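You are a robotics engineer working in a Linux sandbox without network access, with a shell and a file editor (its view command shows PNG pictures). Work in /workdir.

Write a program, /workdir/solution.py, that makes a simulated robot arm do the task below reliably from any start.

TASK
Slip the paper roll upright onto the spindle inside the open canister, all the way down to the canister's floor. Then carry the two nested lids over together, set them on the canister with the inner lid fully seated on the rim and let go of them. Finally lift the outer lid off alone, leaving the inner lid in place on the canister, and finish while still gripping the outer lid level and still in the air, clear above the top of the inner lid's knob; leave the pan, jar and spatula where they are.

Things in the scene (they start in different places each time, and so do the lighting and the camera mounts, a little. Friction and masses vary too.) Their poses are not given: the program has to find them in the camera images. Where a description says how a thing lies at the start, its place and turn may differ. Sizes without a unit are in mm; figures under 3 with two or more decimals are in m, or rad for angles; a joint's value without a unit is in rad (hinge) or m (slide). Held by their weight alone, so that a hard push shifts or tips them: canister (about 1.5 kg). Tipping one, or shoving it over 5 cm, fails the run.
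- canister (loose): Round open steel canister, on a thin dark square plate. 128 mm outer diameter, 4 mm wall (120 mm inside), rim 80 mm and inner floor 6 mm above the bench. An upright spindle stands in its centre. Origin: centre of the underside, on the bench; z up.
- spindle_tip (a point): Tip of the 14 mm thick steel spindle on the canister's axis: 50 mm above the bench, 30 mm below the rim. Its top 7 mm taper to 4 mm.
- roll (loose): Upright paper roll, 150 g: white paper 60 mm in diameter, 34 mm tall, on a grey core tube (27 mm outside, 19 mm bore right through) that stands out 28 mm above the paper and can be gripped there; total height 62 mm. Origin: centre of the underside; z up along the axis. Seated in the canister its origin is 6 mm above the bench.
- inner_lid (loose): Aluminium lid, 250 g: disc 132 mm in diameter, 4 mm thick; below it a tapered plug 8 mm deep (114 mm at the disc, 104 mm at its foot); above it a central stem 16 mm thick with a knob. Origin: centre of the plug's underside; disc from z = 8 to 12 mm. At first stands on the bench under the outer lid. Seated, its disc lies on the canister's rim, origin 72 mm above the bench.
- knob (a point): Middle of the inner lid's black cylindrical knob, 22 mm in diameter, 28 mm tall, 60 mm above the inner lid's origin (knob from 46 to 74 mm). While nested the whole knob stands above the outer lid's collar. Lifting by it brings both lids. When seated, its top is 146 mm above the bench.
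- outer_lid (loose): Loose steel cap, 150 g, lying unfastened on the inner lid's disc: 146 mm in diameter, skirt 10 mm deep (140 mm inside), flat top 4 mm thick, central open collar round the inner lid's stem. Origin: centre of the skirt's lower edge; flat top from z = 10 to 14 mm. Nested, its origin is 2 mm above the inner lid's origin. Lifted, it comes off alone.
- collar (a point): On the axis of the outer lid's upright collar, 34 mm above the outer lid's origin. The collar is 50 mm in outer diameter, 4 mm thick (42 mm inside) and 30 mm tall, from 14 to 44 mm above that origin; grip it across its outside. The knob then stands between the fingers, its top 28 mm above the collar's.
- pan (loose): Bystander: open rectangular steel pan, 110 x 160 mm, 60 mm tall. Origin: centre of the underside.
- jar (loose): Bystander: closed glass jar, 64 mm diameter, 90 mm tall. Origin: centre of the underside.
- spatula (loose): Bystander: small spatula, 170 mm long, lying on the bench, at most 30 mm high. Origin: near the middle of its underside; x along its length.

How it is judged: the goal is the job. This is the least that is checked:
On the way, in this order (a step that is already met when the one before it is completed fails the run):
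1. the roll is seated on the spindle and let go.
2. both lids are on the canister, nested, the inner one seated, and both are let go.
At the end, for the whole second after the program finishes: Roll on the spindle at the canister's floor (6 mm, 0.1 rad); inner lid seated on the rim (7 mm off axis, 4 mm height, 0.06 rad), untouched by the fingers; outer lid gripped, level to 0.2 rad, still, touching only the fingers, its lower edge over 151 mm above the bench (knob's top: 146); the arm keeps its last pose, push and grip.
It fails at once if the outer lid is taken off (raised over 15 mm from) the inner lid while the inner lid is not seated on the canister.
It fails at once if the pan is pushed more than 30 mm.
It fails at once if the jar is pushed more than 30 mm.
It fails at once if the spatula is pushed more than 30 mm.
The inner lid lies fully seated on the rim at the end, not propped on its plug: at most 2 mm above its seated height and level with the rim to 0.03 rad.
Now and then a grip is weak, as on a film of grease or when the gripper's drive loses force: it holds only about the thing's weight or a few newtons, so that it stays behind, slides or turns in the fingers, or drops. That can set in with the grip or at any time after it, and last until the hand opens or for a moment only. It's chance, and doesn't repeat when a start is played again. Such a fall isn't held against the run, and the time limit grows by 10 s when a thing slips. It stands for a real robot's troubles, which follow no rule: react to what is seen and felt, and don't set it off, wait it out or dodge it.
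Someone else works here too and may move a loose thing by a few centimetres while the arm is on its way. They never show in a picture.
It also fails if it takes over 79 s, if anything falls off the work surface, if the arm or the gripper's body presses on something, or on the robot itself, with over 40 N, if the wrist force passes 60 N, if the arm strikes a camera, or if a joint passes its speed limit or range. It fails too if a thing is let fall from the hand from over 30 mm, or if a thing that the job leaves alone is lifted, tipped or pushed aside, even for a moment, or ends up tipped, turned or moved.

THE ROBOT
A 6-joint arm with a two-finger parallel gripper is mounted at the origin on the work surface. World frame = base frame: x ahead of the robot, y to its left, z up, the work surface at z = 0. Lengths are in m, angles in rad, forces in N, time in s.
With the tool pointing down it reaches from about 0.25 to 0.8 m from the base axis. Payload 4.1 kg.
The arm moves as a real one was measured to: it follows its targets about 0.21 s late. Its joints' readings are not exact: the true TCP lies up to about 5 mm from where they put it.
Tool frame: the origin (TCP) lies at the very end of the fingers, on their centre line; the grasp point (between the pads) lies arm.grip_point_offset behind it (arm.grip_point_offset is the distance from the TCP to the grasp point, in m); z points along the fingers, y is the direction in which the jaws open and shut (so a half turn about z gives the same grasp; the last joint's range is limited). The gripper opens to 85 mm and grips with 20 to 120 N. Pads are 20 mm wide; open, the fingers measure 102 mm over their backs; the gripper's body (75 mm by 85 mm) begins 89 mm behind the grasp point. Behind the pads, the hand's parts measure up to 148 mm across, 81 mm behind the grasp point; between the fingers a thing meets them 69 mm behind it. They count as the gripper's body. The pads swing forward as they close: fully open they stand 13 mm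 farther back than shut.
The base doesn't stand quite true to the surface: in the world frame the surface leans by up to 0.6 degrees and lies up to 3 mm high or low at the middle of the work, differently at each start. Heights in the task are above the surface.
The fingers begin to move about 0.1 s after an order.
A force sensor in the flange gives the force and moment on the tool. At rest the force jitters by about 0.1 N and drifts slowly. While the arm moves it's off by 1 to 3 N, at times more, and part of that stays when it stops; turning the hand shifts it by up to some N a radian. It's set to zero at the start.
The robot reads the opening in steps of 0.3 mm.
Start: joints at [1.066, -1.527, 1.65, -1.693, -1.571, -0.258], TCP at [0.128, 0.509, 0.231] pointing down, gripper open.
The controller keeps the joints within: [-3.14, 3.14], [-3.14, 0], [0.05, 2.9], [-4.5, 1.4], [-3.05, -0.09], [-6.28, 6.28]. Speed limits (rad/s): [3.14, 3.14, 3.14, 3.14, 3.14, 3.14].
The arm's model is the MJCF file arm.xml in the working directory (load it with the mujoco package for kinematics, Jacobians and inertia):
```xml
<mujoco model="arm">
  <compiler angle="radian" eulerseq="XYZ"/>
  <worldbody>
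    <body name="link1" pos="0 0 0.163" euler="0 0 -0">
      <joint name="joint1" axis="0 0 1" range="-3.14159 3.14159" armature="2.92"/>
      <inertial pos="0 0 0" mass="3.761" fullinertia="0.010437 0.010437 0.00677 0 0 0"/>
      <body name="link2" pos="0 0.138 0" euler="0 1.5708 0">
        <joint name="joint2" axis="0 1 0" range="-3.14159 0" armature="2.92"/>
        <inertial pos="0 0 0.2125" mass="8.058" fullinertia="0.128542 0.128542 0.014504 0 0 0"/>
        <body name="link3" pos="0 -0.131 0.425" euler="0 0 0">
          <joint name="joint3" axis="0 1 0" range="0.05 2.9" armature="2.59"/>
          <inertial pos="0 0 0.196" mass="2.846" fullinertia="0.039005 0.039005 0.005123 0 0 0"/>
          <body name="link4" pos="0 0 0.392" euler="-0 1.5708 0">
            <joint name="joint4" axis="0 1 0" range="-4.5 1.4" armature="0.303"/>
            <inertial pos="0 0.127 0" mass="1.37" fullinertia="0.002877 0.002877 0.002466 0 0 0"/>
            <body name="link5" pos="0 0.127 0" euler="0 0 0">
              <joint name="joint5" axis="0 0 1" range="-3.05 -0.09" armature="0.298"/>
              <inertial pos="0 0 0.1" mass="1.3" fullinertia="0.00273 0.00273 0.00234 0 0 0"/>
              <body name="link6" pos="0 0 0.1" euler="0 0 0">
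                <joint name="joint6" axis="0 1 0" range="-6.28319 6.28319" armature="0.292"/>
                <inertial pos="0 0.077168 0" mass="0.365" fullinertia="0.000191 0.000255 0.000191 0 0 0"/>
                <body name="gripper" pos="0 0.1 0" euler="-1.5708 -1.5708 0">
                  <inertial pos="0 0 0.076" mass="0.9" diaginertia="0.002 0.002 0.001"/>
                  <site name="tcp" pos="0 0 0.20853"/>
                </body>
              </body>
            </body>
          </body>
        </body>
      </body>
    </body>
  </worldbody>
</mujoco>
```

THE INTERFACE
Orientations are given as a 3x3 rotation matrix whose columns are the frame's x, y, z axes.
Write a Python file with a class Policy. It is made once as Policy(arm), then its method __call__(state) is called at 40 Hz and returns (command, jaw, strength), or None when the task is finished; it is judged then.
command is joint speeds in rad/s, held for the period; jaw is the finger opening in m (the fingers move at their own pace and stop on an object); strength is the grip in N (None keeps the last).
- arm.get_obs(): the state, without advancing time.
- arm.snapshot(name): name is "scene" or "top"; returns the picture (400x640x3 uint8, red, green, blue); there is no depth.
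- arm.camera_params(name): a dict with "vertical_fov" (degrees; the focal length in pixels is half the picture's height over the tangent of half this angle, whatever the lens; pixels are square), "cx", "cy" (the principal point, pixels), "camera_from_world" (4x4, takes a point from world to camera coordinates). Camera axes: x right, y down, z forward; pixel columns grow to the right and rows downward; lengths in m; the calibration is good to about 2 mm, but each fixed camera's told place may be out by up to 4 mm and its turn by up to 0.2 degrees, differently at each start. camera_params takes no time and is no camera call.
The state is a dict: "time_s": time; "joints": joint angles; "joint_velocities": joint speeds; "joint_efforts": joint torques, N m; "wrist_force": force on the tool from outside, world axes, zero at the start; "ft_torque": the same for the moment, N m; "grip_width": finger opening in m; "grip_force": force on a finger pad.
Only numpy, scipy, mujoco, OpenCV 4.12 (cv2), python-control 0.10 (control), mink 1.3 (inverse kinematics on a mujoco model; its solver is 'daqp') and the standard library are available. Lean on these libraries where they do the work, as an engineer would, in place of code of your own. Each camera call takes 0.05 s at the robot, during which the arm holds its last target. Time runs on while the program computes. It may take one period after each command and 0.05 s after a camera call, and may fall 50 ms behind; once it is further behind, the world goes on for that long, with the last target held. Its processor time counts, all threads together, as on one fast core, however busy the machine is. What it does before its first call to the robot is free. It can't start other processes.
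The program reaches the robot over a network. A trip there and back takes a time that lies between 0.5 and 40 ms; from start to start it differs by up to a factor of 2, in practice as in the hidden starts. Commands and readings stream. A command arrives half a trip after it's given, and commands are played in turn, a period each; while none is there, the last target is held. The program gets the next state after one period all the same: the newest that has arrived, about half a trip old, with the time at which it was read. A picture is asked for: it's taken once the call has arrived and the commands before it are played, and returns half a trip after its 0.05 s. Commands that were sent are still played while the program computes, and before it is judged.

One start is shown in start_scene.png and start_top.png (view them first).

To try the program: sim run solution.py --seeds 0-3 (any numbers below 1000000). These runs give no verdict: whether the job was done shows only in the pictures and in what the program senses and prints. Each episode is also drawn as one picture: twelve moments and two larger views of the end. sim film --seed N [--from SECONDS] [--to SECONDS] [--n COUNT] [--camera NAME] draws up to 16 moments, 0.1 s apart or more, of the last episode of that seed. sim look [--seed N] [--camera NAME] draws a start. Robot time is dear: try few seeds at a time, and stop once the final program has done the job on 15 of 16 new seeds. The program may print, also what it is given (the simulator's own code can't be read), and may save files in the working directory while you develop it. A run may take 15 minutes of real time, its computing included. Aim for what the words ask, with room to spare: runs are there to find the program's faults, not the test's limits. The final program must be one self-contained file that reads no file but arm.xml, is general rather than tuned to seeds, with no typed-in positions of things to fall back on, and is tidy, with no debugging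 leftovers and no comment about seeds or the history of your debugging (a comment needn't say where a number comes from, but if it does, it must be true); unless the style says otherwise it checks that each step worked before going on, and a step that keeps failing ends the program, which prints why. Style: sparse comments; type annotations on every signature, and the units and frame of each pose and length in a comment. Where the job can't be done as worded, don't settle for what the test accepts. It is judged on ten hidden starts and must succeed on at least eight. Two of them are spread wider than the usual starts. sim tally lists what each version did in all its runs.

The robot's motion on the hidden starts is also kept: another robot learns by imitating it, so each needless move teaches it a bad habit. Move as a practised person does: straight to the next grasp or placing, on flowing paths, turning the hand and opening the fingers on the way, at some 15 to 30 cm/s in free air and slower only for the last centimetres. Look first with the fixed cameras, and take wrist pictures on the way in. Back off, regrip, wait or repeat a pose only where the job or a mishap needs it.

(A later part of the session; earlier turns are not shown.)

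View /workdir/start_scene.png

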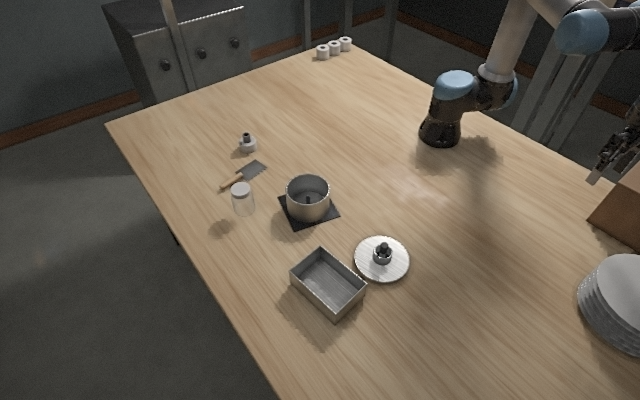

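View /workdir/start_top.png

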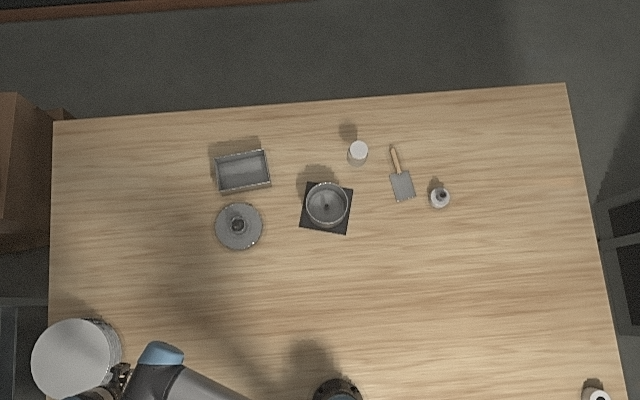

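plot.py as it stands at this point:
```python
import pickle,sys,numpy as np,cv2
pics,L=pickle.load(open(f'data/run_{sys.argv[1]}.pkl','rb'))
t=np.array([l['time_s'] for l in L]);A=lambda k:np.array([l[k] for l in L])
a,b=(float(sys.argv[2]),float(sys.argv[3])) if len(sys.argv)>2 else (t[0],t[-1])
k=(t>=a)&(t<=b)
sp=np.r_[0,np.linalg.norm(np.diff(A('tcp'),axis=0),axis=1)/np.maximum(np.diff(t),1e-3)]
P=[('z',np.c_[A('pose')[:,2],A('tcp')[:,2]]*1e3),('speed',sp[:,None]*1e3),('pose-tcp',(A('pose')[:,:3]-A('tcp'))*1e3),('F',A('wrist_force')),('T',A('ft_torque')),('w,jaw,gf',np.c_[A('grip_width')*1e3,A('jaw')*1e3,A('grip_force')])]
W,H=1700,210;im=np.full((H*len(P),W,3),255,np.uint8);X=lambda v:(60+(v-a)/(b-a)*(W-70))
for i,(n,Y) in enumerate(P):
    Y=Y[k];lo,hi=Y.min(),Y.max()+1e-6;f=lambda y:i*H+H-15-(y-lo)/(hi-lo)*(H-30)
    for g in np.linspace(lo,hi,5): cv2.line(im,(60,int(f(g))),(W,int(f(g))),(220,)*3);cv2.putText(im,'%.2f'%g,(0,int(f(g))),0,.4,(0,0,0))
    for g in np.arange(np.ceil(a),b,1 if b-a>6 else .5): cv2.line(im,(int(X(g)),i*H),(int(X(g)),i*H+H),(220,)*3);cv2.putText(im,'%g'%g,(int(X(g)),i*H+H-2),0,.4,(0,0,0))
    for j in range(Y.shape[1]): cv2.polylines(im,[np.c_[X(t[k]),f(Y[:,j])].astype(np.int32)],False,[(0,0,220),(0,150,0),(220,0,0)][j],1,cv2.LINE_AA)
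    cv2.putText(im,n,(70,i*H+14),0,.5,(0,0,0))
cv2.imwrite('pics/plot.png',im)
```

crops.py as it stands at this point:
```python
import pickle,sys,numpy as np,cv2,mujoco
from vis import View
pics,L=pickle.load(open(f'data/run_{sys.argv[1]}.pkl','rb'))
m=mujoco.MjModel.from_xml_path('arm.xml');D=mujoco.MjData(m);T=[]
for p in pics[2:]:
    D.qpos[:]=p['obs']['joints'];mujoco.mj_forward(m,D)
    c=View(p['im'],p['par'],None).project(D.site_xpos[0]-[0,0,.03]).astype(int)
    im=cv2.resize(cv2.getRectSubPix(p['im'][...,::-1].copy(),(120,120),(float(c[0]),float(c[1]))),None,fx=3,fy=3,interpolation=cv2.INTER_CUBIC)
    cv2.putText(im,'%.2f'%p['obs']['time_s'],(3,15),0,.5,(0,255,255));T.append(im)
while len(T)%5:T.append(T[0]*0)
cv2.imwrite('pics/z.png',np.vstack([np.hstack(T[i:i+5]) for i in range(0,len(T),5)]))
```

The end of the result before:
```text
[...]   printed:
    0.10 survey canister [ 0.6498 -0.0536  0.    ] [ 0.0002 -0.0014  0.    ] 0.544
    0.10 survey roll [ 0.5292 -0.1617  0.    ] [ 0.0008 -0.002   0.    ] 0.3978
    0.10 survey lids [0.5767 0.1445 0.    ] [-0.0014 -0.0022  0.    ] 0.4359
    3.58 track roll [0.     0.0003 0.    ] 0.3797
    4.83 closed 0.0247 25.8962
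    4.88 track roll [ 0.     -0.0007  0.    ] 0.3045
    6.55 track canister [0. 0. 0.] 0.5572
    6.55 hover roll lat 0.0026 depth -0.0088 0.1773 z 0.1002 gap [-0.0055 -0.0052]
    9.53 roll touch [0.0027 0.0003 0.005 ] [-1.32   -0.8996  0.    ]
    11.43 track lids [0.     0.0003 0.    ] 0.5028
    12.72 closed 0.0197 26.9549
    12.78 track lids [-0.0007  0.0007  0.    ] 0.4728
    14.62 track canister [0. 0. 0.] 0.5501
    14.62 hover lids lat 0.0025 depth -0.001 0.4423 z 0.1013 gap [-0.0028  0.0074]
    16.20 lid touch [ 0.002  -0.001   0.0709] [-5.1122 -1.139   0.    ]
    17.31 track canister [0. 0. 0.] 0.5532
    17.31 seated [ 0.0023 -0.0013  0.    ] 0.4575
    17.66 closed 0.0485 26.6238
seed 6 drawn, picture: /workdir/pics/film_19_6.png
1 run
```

```bash
cd /workdir; cat > hov.py <<'E'
import pickle,sys,numpy as np,cv2,importlib
S=importlib.import_module(sys.argv[1])
R={'roll':[], 'lids':[]}
for sd in sys.argv[2:]:
    pics,L=pickle.load(open(f'data/run_{sd}.pkl','rb'))
    for p in pics:
        if 'rec' not in p: continue
        nm,exp,can=p['rec'];m=S.Motion(p['obs']['joints'])
        v=S.View(p['im'],p['par'],m.spheres(p['obs']['grip_width']))
        sh=getattr(S,'held_'+nm+'_shape',None) or getattr(S,nm+'_shape');f=S.fit([v],sh,exp,.015,[0])
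        l=(v.eye-exp)*[1,1,0];l/=np.linalg.norm(l);e=f.origin-exp
        print(sd,nm,'lat %.1f depth %.1f score %.2f'%(np.cross(l,e)[2]*1e3,e@l*1e3,f.score))
        c=v.project(exp+[0,0,.02]).astype(int);h=26 if nm=='roll' else 39;k=312//(2*h)
        im=cv2.resize(p['im'][c[1]-h:c[1]+h,c[0]-h:c[0]+h,::-1],None,fx=k,fy=k,interpolation=cv2.INTER_CUBIC);im=cv2.convertScaleAbs(im,alpha=1.3);raw=im.copy()
        for o,col in ((f.origin,(0,0,255)),):
            P=sh(v.eye-o,0).points+o
            for q in v.project(P[v.sees(P)]): cv2.circle(im,tuple(((q-c+h+.5)*k-.5).round().astype(int)),1,col,-1)
        cv2.putText(raw,sd,(3,15),0,.5,(0,255,255));R[nm].append(np.vstack([raw,im]))
T=R['roll']+R['lids']
while len(T)%6:T.append(T[0]*0)
cv2.imwrite('pics/z.png',np.vstack([np.hstack(T[i:i+6]) for i in range(0,len(T),6)]))
E
python hov.py v2 1 2 3 4 5 6; python plot.py 2 10 14
```

View /workdir/pics/z.png

View /workdir/pics/plot.png

```text
1 roll lat 1.4 depth 2.3 score 0.25
1 lids lat -0.7 depth -13.1 score 0.41
2 roll lat 3.4 depth -1.2 score 0.23
3 roll lat 4.7 depth 0.1 score 0.25
4 roll lat 0.9 depth -0.5 score 0.22
4 lids lat 4.8 depth -1.6 score 0.36
5 roll lat 3.9 depth -6.3 score 0.23
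5 lids lat 2.3 depth -5.8 score 0.43
6 roll lat 2.6 depth -8.8 score 0.18
6 lids lat 2.5 depth -1.1 score 0.44
```

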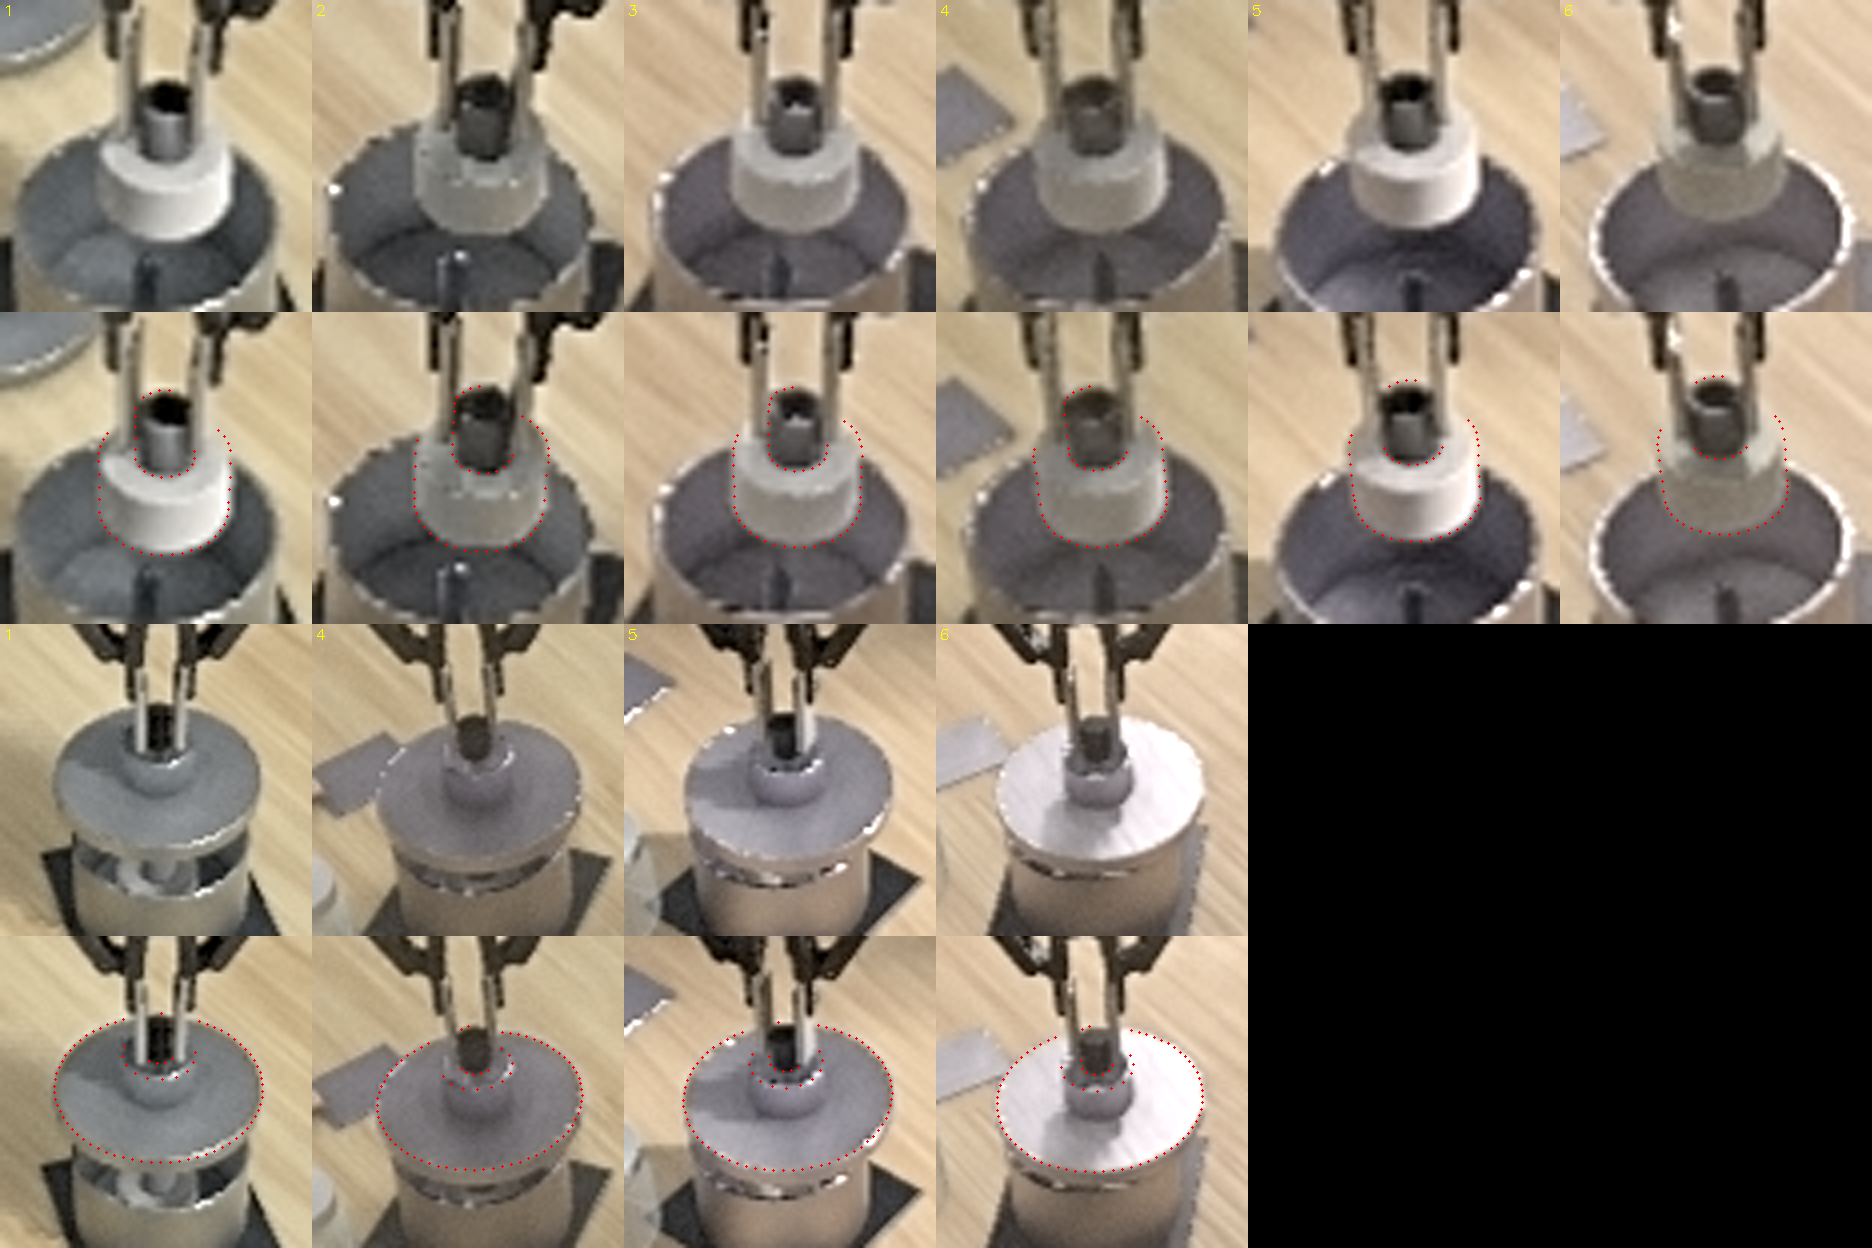

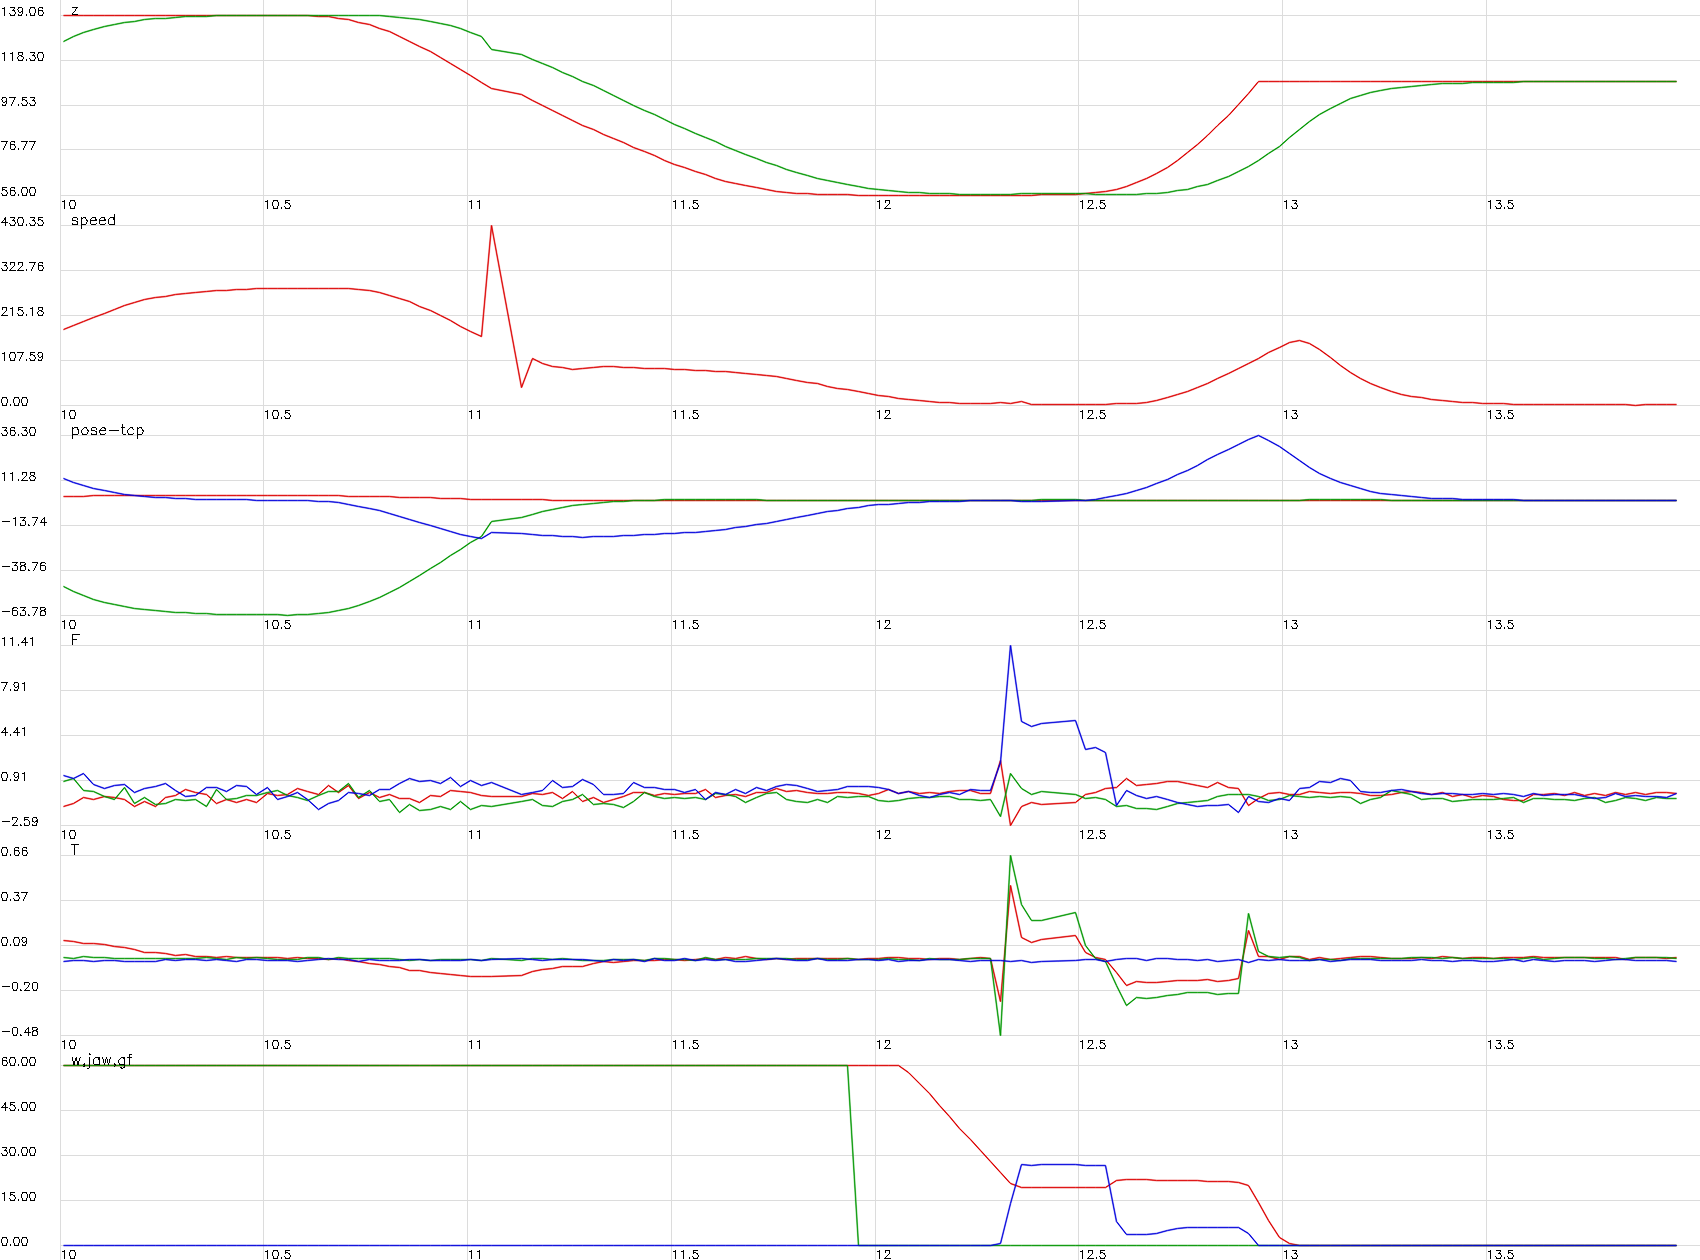

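```bash
cd /workdir; cat > touch.py <<'E'
import pickle,sys,numpy as np
np.set_printoptions(precision=1,suppress=True,linewidth=200,floatmode='fixed')
for a in sys.argv[1:]:
    sd,t0,t1=a.split(':');pics,L=pickle.load(open(f'data/run_{sd}.pkl','rb'))
    S=[l for l in L if float(t0)<=l['time_s']<=float(t1)];b=np.mean([np.r_[l['wrist_force'],l['ft_torque']] for l in L if float(t0)-.3<l['time_s']<float(t0)],0)
    print('seed',sd)
    for l in S:
        w=np.r_[l['wrist_force'],l['ft_torque']]-b
        print('%.2f'%l['time_s'],(l['tcp']-[*S[0]['tcp'][:2],0])*1e3,'cmd',(l['pose'][:3]-l['tcp'])*1e3,'F',w[:3],'Ft',np.array([-w[4],w[3]])/.25,'%.1f %.1f'%(l['grip_width']*1e3,l['grip_force']))
E
python touch.py 1:15.4:16.15 4:16.3:16.8 5:18.6:19.25 6:15.85:16.4 3:7.2:7.7
```

```text
seed 1
15.42 [  0.0   0.0 134.6] cmd [ 0.3 -0.0 -3.0] F [ 0.3 -0.1  0.3] Ft [0.0 0.0] 18.0 25.1
15.44 [  0.0  -0.0 134.3] cmd [ 0.3 -0.0 -3.0] F [ 0.5 -0.0  0.6] Ft [ 0.2 -0.0] 18.0 25.2
15.47 [  0.0   0.0 133.9] cmd [ 0.2 -0.1 -3.0] F [ 0.7 -0.0  0.7] Ft [0.8 0.2] 18.0 25.2
15.49 [  0.1   0.0 133.6] cmd [ 0.2 -0.1 -3.0] F [1.2 0.2 1.1] Ft [1.3 0.3] 18.0 25.3
15.52 [  0.2   0.0 133.2] cmd [ 0.2 -0.1 -3.1] F [1.6 0.6 1.4] Ft [1.8 0.5] 18.0 25.3
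15.54 [  0.2   0.0 132.9] cmd [ 0.3 -0.1 -3.2] F [1.9 0.7 1.7] Ft [2.2 0.7] 18.0 25.4
15.57 [  0.3   0.0 132.6] cmd [ 0.4 -0.1 -3.2] F [2.3 0.9 2.0] Ft [2.9 1.0] 18.0 25.5
15.59 [  0.4   0.1 132.3] cmd [ 0.6 -0.1 -3.3] F [2.7 1.0 2.6] Ft [3.4 1.2] 18.0 25.6
15.62 [  0.5   0.1 132.0] cmd [ 0.8 -0.0 -3.4] F [3.1 1.2 3.1] Ft [4.0 1.5] 18.0 25.7
15.64 [  0.6   0.1 131.7] cmd [ 1.0  0.0 -3.4] F [3.3 1.4 3.4] Ft [4.4 1.7] 18.0 25.8
15.67 [  0.7   0.1 131.4] cmd [ 1.1  0.1 -3.5] F [3.7 1.7 3.8] Ft [4.9 2.0] 18.0 25.9
15.69 [  0.8   0.1 131.1] cmd [ 1.3  0.1 -3.5] F [4.3 2.0 4.1] Ft [5.2 2.2] 18.0 26.0
15.72 [  1.0   0.2 130.7] cmd [ 1.4  0.2 -3.6] F [4.5 2.3 4.4] Ft [5.5 2.5] 18.0 26.0
15.74 [  1.2   0.2 130.4] cmd [ 1.5  0.3 -3.6] F [4.4 2.7 4.7] Ft [5.7 2.6] 18.0 26.1
15.77 [  1.4   0.3 130.1] cmd [ 1.6  0.3 -3.7] F [4.8 2.9 4.7] Ft [5.8 2.8] 18.0 26.2
15.79 [  1.6   0.3 129.7] cmd [ 1.6  0.4 -3.7] F [4.8 2.7 5.0] Ft [5.9 2.9] 18.0 26.2
15.82 [  1.8   0.4 129.4] cmd [ 1.7  0.4 -3.7] F [4.4 2.6 4.6] Ft [5.5 3.0] 18.0 26.3
15.84 [  2.0   0.4 129.0] cmd [ 1.8  0.5 -3.7] F [3.9 2.5 4.5] Ft [5.0 2.9] 18.0 26.2
15.87 [  2.2   0.5 128.6] cmd [ 1.9  0.6 -3.7] F [3.3 2.3 4.5] Ft [4.3 2.9] 18.0 26.2
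15.89 [  2.4   0.6 128.2] cmd [ 1.9  0.6 -3.7] F [3.1 2.7 4.3] Ft [3.9 2.9] 18.0 26.2
15.92 [  2.6   0.7 127.8] cmd [ 2.0  0.7 -3.6] F [3.3 3.1 4.9] Ft [3.8 3.2] 18.0 26.3
15.94 [  2.8   0.7 127.5] cmd [-0.0  0.0 -0.0] F [-1.0  1.6 16.1] Ft [-1.6  1.6] 18.0 26.5
15.97 [  3.2   0.7 127.4] cmd [-0.3  0.0  0.1] F [-2.9  1.1 20.0] Ft [-3.7  0.6] 18.0 26.4
15.99 [  3.5   0.7 127.3] cmd [-0.7  0.0  0.1] F [-3.6  0.2 23.3] Ft [-4.8 -0.2] 18.0 26.5
16.02 [  3.8   0.7 127.3] cmd [-1.0  0.0  0.1] F [-3.2  0.2 22.9] Ft [-4.5 -0.4] 18.0 26.4
16.04 [  3.9   0.7 127.4] cmd [-1.0  0.0  0.1] F [-3.3  0.0 19.8] Ft [-4.1 -0.5] 18.0 26.2
16.07 [  3.8   0.7 127.4] cmd [-1.0  0.0  0.1] F [1.2 0.2 7.7] Ft [1.8 0.0] 20.3 4.0
16.09 [  3.5   0.7 127.1] cmd [-0.7 -0.0  0.4] F [-0.3 -0.2  4.4] Ft [-0.1 -0.1] 23.7 0.0
16.12 [  3.3   0.8 126.9] cmd [-0.4 -0.1  0.6] F [-0.2 -0.1  4.3] Ft [-0.1 -0.1] 27.5 0.0
16.14 [  3.1   0.8 126.9] cmd [-0.3 -0.1  0.6] F [-0.2 -0.1  4.5] Ft [-0.1 -0.2] 31.2 0.0
seed 4
16.32 [  0.0   0.0 137.0] cmd [ 0.3 -0.1 -3.0] F [ 0.1 -0.4 -0.1] Ft [-0.0 -0.0] 19.7 26.5
16.34 [  0.0  -0.0 136.7] cmd [ 0.3 -0.1 -3.0] F [-0.0 -0.2 -0.1] Ft [-0.0 -0.0] 19.7 26.5
16.37 [  0.0  -0.0 136.3] cmd [ 0.3 -0.1 -3.0] F [ 0.2 -0.2 -0.0] Ft [-0.0 -0.0] 19.7 26.5
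16.39 [  0.0  -0.0 135.9] cmd [ 0.3 -0.1 -3.0] F [ 0.2 -0.0  0.2] Ft [-0.0 -0.0] 19.7 26.5
16.42 [  0.0  -0.0 135.5] cmd [ 0.3 -0.1 -3.0] F [-0.0  0.1  0.4] Ft [-0.0 -0.0] 19.7 26.5
16.44 [  0.0  -0.0 135.2] cmd [ 0.3 -0.1 -3.0] F [0.1 0.1 0.4] Ft [-0.0 -0.0] 19.7 26.5
16.47 [  0.1  -0.0 134.8] cmd [ 0.2 -0.1 -3.0] F [ 0.1 -0.0  0.6] Ft [-0.0 -0.0] 19.7 26.5
16.49 [  0.1  -0.0 134.4] cmd [ 0.2 -0.0 -3.0] F [ 0.1 -0.4  1.5] Ft [ 0.0 -0.1] 19.7 26.5
16.52 [  0.1  -0.0 134.1] cmd [ 0.2 -0.0 -3.0] F [ 0.1 -0.1  2.1] Ft [0.1 0.1] 19.7 26.6
16.54 [  0.2  -0.1 133.8] cmd [ 0.1 -0.0 -3.1] F [0.2 0.1 3.6] Ft [0.2 0.4] 19.7 26.7
16.57 [  0.2  -0.1 133.5] cmd [ 0.1 -0.0 -3.2] F [-0.3 -0.4  5.6] Ft [-0.3 -0.2] 19.7 26.8
16.59 [  0.3  -0.1 133.3] cmd [-0.1 -0.0 -3.4] F [-0.3 -0.9  6.6] Ft [-0.4 -0.6] 19.7 26.9
16.62 [  0.4  -0.2 133.1] cmd [-0.0  0.0  0.0] F [-1.5 -1.6  8.6] Ft [-1.7 -1.4] 19.7 27.1
16.64 [  0.4  -0.3 132.9] cmd [-0.0  0.1  0.2] F [-1.6 -2.2 10.2] Ft [-1.9 -1.9] 19.7 27.2
16.67 [  0.5  -0.4 132.7] cmd [-0.1  0.2  0.4] F [-2.1 -2.5 11.8] Ft [-2.2 -2.5] 19.7 27.3
16.69 [  0.5  -0.5 132.6] cmd [-0.1  0.3  0.5] F [-2.5 -2.7 12.2] Ft [-2.4 -2.6] 19.7 27.4
16.72 [  0.5  -0.6 132.6] cmd [-0.1  0.3  0.5] F [-2.2 -1.8 11.2] Ft [-2.2 -1.9] 19.7 27.3
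16.74 [  0.5  -0.5 132.6] cmd [-0.1  0.2  0.5] F [ 0.0 -0.2  4.1] Ft [-0.3 -0.4] 22.0 0.4
16.77 [  0.4  -0.3 132.5] cmd [-0.0  0.1  0.6] F [0.7 0.3 3.7] Ft [-0.1  0.1] 25.8 0.0
16.79 [  0.3  -0.2 132.5] cmd [0.0 0.0 0.7] F [0.2 0.3 3.8] Ft [0.1 0.1] 29.5 0.0
seed 5
18.60 [  0.0   0.0 131.2] cmd [ 0.2 -0.1 -3.0] F [0.3 0.1 0.1] Ft [-0.0  0.0] 19.7 26.1
18.62 [ -0.0   0.0 130.8] cmd [ 0.2 -0.1 -3.0] F [-0.4  0.1 -0.0] Ft [-0.1  0.0] 19.7 26.1
18.65 [  0.0  -0.0 130.4] cmd [ 0.2 -0.1 -3.0] F [-0.2 -0.2  0.1] Ft [-0.1 -0.0] 19.7 26.1
18.68 [ -0.0   0.0 130.0] cmd [ 0.2 -0.1 -3.0] F [-0.3  0.0  0.1] Ft [-0.1 -0.0] 19.7 26.1
18.70 [ -0.0   0.0 129.7] cmd [ 0.2 -0.1 -3.0] F [-0.0  0.3  0.1] Ft [-0.0 -0.0] 19.7 26.1
18.73 [ -0.0   0.0 129.3] cmd [ 0.2 -0.1 -3.0] F [-0.0 -0.2  0.1] Ft [-0.0  0.0] 19.7 26.1
18.75 [ -0.0   0.0 128.9] cmd [ 0.2 -0.1 -3.0] F [ 0.0 -0.2 -0.2] Ft [-0.0 -0.0] 19.7 26.1
18.77 [ -0.0   0.0 128.6] cmd [ 0.2 -0.1 -3.0] F [ 0.1 -0.2  0.2] Ft [ 0.0 -0.0] 19.7 26.1
18.80 [ -0.0   0.0 128.2] cmd [ 0.2 -0.1 -3.0] F [-0.4 -0.2  0.2] Ft [-0.2 -0.1] 19.7 26.1
18.82 [ -0.0  -0.0 127.8] cmd [ 0.2 -0.0 -3.0] F [-0.9 -0.3  0.7] Ft [-0.9 -0.2] 19.7 26.1
18.85 [ -0.0  -0.0 127.4] cmd [ 0.1 -0.0 -3.0] F [-1.6 -0.2  1.3] Ft [-1.9 -0.3] 19.7 26.2
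18.88 [ -0.1  -0.0 127.1] cmd [-0.2  0.0 -3.0] F [-2.8 -0.4  2.4] Ft [-3.1 -0.3] 19.7 26.2
18.90 [ -0.1  -0.0 126.7] cmd [-0.4  0.0 -3.0] F [-3.7 -0.3  3.3] Ft [-4.6 -0.3] 19.7 26.3
18.93 [ -0.2  -0.1 126.4] cmd [-0.7  0.1 -3.0] F [-4.8 -0.1  4.3] Ft [-6.0 -0.3] 19.7 26.4
18.95 [ -0.3  -0.1 126.0] cmd [-0.9  0.1 -3.1] F [-5.3 -0.1  4.7] Ft [-6.5 -0.3] 19.7 26.5
18.98 [ -0.4  -0.1 125.7] cmd [-1.1  0.1 -3.1] F [-4.7 -0.5  4.2] Ft [-5.8 -0.5] 19.7 26.4
19.00 [ -0.4  -0.1 125.3] cmd [-1.3  0.1 -3.1] F [-4.2 -0.4  3.8] Ft [-5.1 -0.5] 19.7 26.4
19.02 [ -0.6  -0.1 125.0] cmd [-1.5  0.1 -3.2] F [-4.1 -0.3  3.9] Ft [-5.0 -0.4] 19.7 26.4
19.05 [ -0.7  -0.1 124.6] cmd [-1.7  0.1 -3.2] F [-4.9 -1.1  4.8] Ft [-5.7 -1.2] 19.7 26.5
19.07 [ -0.8  -0.2 124.3] cmd [ 0.0  0.0 -0.0] F [-4.5 -0.6 12.2] Ft [-5.6 -0.4] 19.7 27.1
19.10 [ -0.8  -0.2 124.3] cmd [0.0 0.0 0.1] F [-4.9 -0.5 14.1] Ft [-6.0 -0.2] 19.7 27.3
19.12 [ -0.8  -0.2 124.2] cmd [0.0 0.0 0.1] F [-4.4 -0.3 16.0] Ft [-5.4  0.1] 19.7 27.4
19.15 [ -0.9  -0.2 124.2] cmd [0.1 0.0 0.1] F [-3.8 -0.1 15.2] Ft [-4.4  0.1] 19.7 27.4
19.18 [ -0.9  -0.2 124.3] cmd [ 0.1 -0.0  0.1] F [-3.1 -0.2 13.4] Ft [-3.7  0.1] 19.7 27.2
19.20 [ -1.0  -0.2 124.2] cmd [ 0.2 -0.0  0.1] F [-1.5 -0.4  4.3] Ft [-1.3 -0.2] 22.0 0.8
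19.23 [ -1.0  -0.1 124.0] cmd [ 0.2 -0.1  0.4] F [-0.4  0.1  3.5] Ft [-0.1  0.0] 25.8 0.0
19.25 [ -1.1  -0.1 123.9] cmd [ 0.3 -0.1  0.5] F [-0.3  0.0  3.7] Ft [-0.1 -0.0] 29.5 0.0
seed 6
15.85 [  0.0   0.0 132.4] cmd [ 0.3 -0.1 -2.9] F [ 0.3 -0.2 -0.2] Ft [0.0 0.0] 19.7 26.2
15.88 [  0.0   0.0 132.0] cmd [ 0.2 -0.1 -2.9] F [ 0.0 -0.3 -0.2] Ft [0.0 0.0] 19.7 26.2
15.90 [  0.0  -0.0 131.6] cmd [ 0.3 -0.1 -2.9] F [ 0.1 -0.1 -0.5] Ft [0.1 0.1] 19.7 26.2
15.93 [  0.0   0.0 131.2] cmd [ 0.2 -0.1 -2.9] F [ 0.0 -0.2 -0.4] Ft [-0.0 -0.0] 19.7 26.2
15.95 [  0.0  -0.0 130.9] cmd [ 0.2 -0.1 -2.9] F [-0.2 -0.2 -0.1] Ft [ 0.0 -0.0] 19.7 26.2
15.97 [  0.0  -0.0 130.5] cmd [ 0.2 -0.1 -2.9] F [ 0.0 -0.1  0.1] Ft [-0.0 -0.0] 19.7 26.2
16.00 [  0.0  -0.0 130.1] cmd [ 0.2 -0.1 -2.9] F [ 0.1 -0.4 -0.1] Ft [0.0 0.0] 19.7 26.2
16.02 [  0.0   0.0 129.7] cmd [ 0.2 -0.1 -2.9] F [ 0.0 -0.2  0.1] Ft [-0.0 -0.0] 19.7 26.2
16.05 [  0.0  -0.0 129.4] cmd [ 0.2 -0.1 -2.9] F [-0.2 -0.2  0.1] Ft [-0.0  0.0] 19.7 26.2
16.07 [  0.0  -0.0 129.0] cmd [ 0.2 -0.1 -2.9] F [-0.4 -0.1  0.2] Ft [-0.1 -0.1] 19.7 26.2
16.10 [ -0.0  -0.0 128.6] cmd [ 0.2 -0.1 -2.9] F [-1.0 -0.1  0.5] Ft [-0.5 -0.1] 19.7 26.2
16.12 [ -0.0  -0.0 128.2] cmd [ 0.2 -0.0 -2.9] F [-1.4 -0.5  1.4] Ft [-1.4 -0.4] 19.7 26.2
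16.15 [ -0.1  -0.0 127.9] cmd [ 0.0 -0.0 -3.0] F [-2.4 -0.6  1.9] Ft [-2.4 -0.6] 19.7 26.3
16.18 [ -0.1  -0.1 127.5] cmd [-0.2 -0.0 -3.0] F [-4.3 -1.7  4.6] Ft [-4.9 -1.8] 19.7 26.5
16.20 [ -0.1  -0.2 127.3] cmd [ 0.0  0.0 -0.0] F [-5.6 -0.8 11.3] Ft [-6.6 -0.4] 19.7 27.0
16.23 [ -0.0  -0.2 127.3] cmd [-0.1  0.0  0.1] F [-7.0 -0.5 14.6] Ft [-8.2 -0.0] 19.7 27.3
16.25 [  0.0  -0.2 127.2] cmd [-0.1  0.1  0.1] F [-7.6 -0.1 17.9] Ft [-9.3  0.3] 19.7 27.6
16.27 [  0.1  -0.2 127.2] cmd [-0.1  0.1  0.1] F [-7.4  0.0 17.2] Ft [-9.1  0.4] 19.7 27.6
16.30 [  0.0  -0.2 127.3] cmd [-0.1  0.1  0.1] F [-6.4 -0.2 15.0] Ft [-7.8  0.3] 19.7 27.4
16.32 [ -0.0  -0.2 127.2] cmd [-0.1  0.1  0.1] F [-2.7 -1.2  4.3] Ft [-2.6 -0.8] 22.0 0.9
16.35 [ -0.0  -0.2 127.0] cmd [-0.1  0.0  0.3] F [-0.5 -0.1  4.0] Ft [-0.1 -0.0] 25.8 0.0
16.38 [ -0.0  -0.1 126.9] cmd [-0.1 -0.0  0.4] F [-0.3 -0.1  4.3] Ft [ 0.0 -0.1] 29.5 0.0
16.40 [ -0.0  -0.1 126.9] cmd [-0.1 -0.0  0.4] F [-0.0 -0.3  4.5] Ft [-0.0 -0.1] 33.2 0.0
seed 3
7.20 [ 0.0  0.0 96.9] cmd [ 0.1 -0.1 -6.8] F [0.1 0.1 0.2] Ft [0.0 0.0] 24.1 24.7
7.22 [ 0.0 -0.0 96.2] cmd [ 0.1 -0.0 -6.8] F [0.5 0.4 0.0] Ft [0.0 0.0] 24.1 24.7
7.25 [ 0.0 -0.0 95.4] cmd [ 0.1 -0.0 -6.8] F [ 0.3 -0.0  0.1] Ft [ 0.0 -0.0] 24.1 24.7
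7.28 [ 0.0 -0.0 94.6] cmd [ 0.1 -0.0 -6.8] F [-0.2  0.1 -0.0] Ft [-0.0  0.0] 24.1 24.7
7.30 [ 0.0 -0.0 93.9] cmd [ 0.1 -0.0 -6.8] F [-0.1  0.1 -0.1] Ft [-0.0  0.0] 24.1 24.7
7.33 [ 0.0 -0.0 93.1] cmd [ 0.1 -0.0 -6.8] F [-0.1 -0.2  0.2] Ft [-0.1  0.1] 24.1 24.7
7.35 [ 0.0 -0.0 92.4] cmd [ 0.0  0.0 -6.8] F [-1.1  0.7  1.1] Ft [-1.1  1.0] 24.1 24.8
7.38 [-0.0  0.0 91.6] cmd [-0.1  0.1 -6.7] F [-2.1  1.5  2.7] Ft [-2.6  2.2] 24.1 24.9
7.40 [-0.1  0.1 90.9] cmd [-0.3  0.2 -6.8] F [-3.0  2.5  3.7] Ft [-4.2  3.6] 24.1 25.0
7.42 [-0.1  0.2 90.1] cmd [-0.0 -0.0  0.0] F [-4.1  3.7  5.5] Ft [-5.8  5.1] 24.1 25.2
7.45 [-0.2  0.4 89.4] cmd [ 0.1 -0.1  0.7] F [-4.6  4.0  6.0] Ft [-6.4  5.5] 24.1 25.2
7.47 [-0.2  0.5 88.7] cmd [ 0.1 -0.2  1.5] F [-3.5  3.3  4.8] Ft [-5.4  4.5] 24.1 25.2
7.50 [-0.3  0.5 88.1] cmd [ 0.2 -0.2  2.0] F [-2.5  2.2  2.6] Ft [-3.9  3.2] 24.1 25.0
7.53 [-0.4  0.5 87.9] cmd [ 0.3 -0.2  2.2] F [-2.2  1.8  1.3] Ft [-3.4  2.8] 24.1 24.9
7.55 [-0.4  0.5 88.0] cmd [ 0.3 -0.2  2.2] F [-2.3  2.1  0.8] Ft [-3.4  2.9] 24.1 24.9
7.58 [-0.5  0.5 88.1] cmd [ 0.4 -0.2  2.0] F [-2.1  1.7  1.0] Ft [-3.0  2.5] 24.1 24.8
7.60 [-0.4  0.5 88.4] cmd [ 0.3 -0.2  1.7] F [-1.8  1.3  1.2] Ft [-2.6  2.1] 24.1 24.8
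7.62 [-0.4  0.4 88.6] cmd [ 0.3 -0.2  1.5] F [-1.3  1.2  0.7] Ft [-2.2  1.7] 24.1 24.8
7.65 [-0.3  0.4 88.9] cmd [ 0.2 -0.2  1.2] F [-1.2  0.8  0.8] Ft [-1.8  1.4] 24.1 24.8
7.67 [-0.3  0.4 89.1] cmd [ 0.2 -0.1  1.0] F [-0.9  0.9  0.8] Ft [-1.4  1.1] 24.1 24.8
7.70 [-0.3  0.4 89.3] cmd [ 0.2 -0.1  0.9] F [-0.8  0.6  0.6] Ft [-1.2  1.0] 24.1 24.8
```

```bash
cd /workdir; python plot.py 1 11.5 18; python crops.py 1
```

View /workdir/pics/plot.png

View /workdir/pics/z.png

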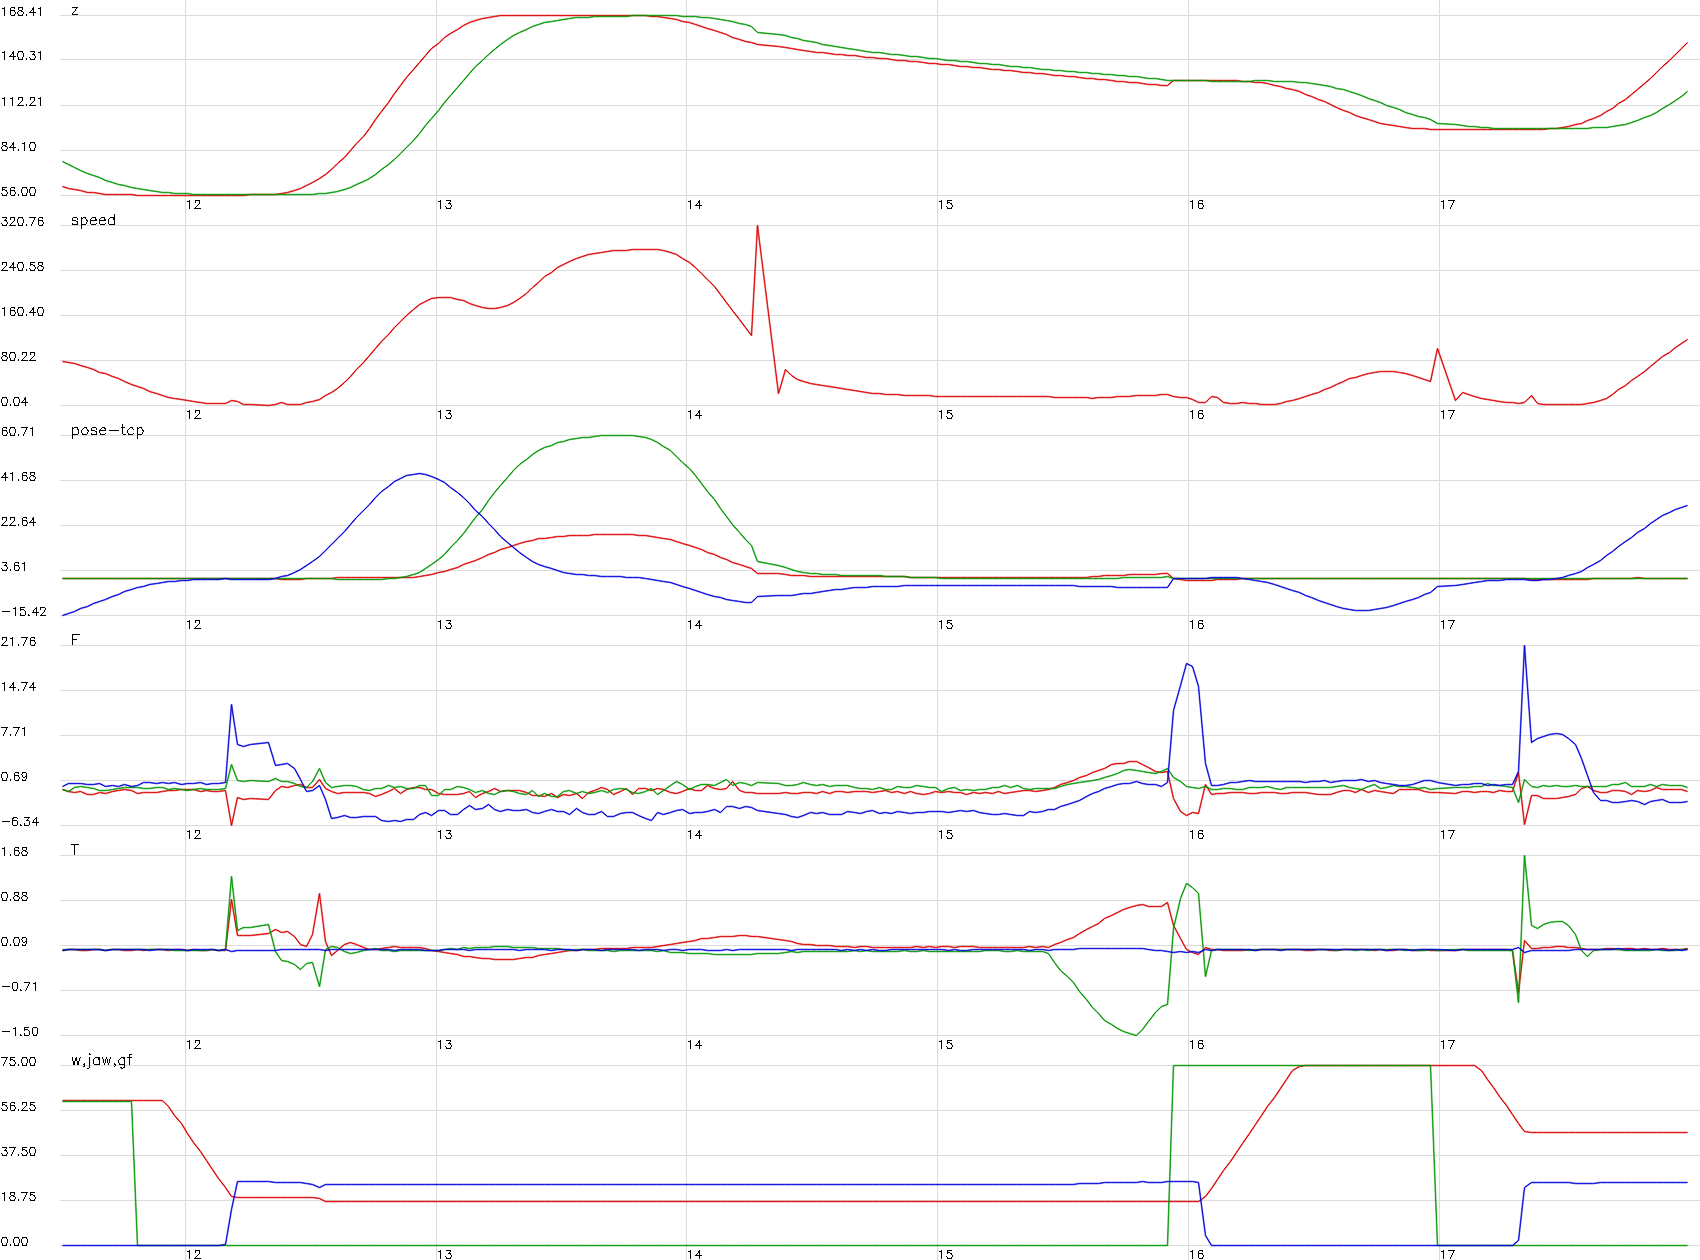

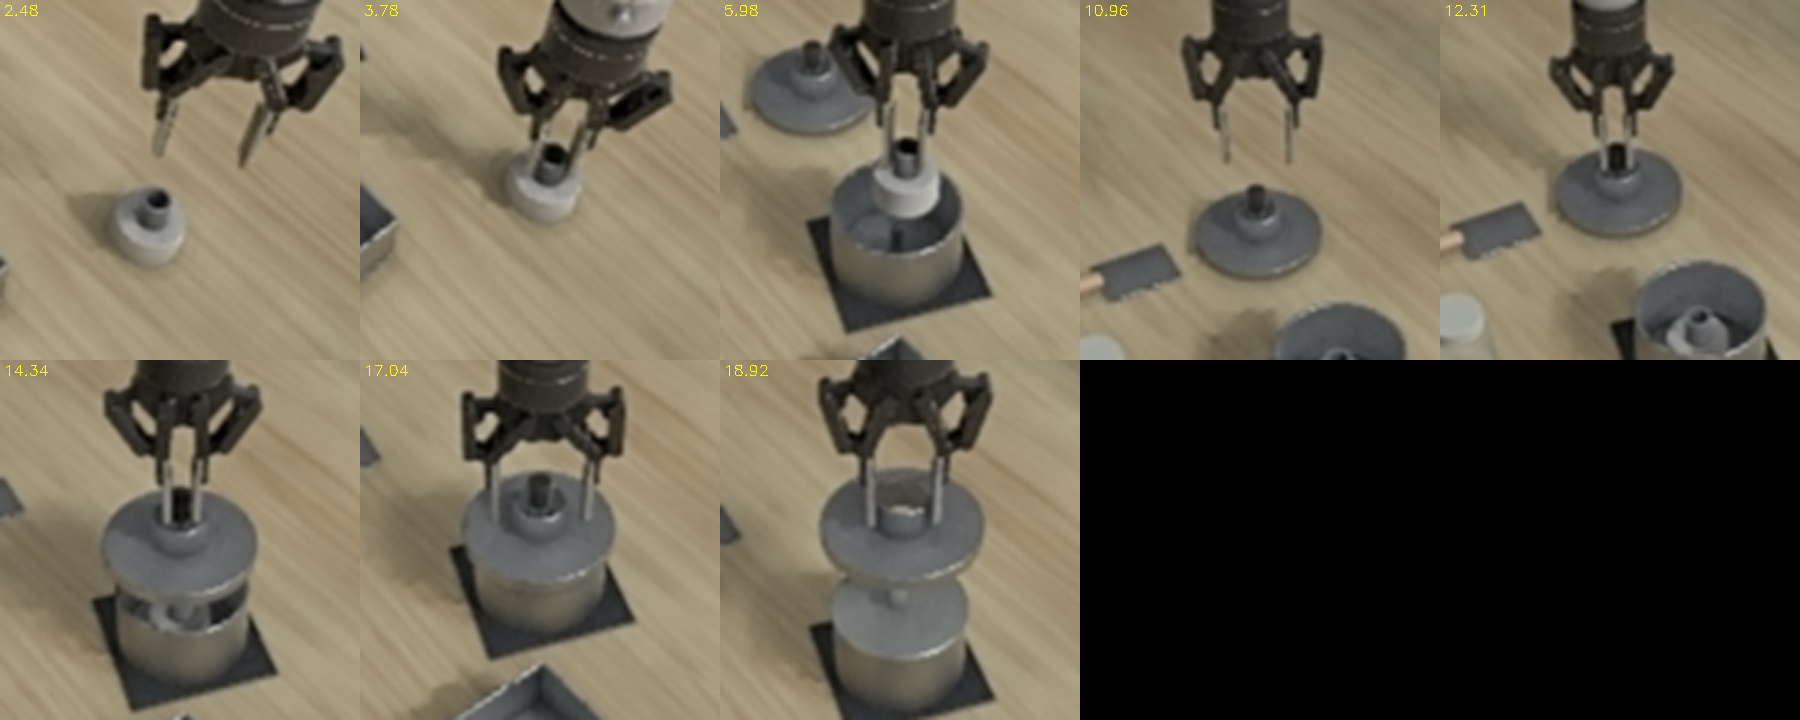

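```bash
cd /workdir; cat > cap0.py <<'E'
import pickle,numpy as np,cv2,v2 as S
T=[]
for sd,idx in ((0,[4,6,10,12,5,7,3]),(1,[3,7]),(5,[3,7]),(6,[3])):
    pics,L=pickle.load(open(f'data/run_{sd}.pkl','rb'))
    for i in idx:
        p=pics[i];m=S.Motion(p['obs']['joints']);v=S.View(p['im'],p['par'],None);o=m.measured.data.xpos[6]
        c=v.project(o+[0,0,.03]).astype(int);h=39;k=4
        im=cv2.resize(cv2.getRectSubPix(p['im'][...,::-1].copy(),(2*h+1,2*h+1),(float(c[0]),float(c[1]))),None,fx=k,fy=k,interpolation=cv2.INTER_CUBIC)
        for z,col in ((.05,(0,0,255)),):
          for q in v.project(S.ring(.038,z,24,(0,0,1)).points+o): cv2.circle(im,tuple(((q-c+h+.5)*k-.5).round().astype(int)),1,col,-1)
        T.append(im)
cv2.imwrite('pics/z.png',np.vstack([np.hstack(T[i:i+4]) for i in range(0,len(T),4)]))
E
python cap0.py
```

View /workdir/pics/z.png

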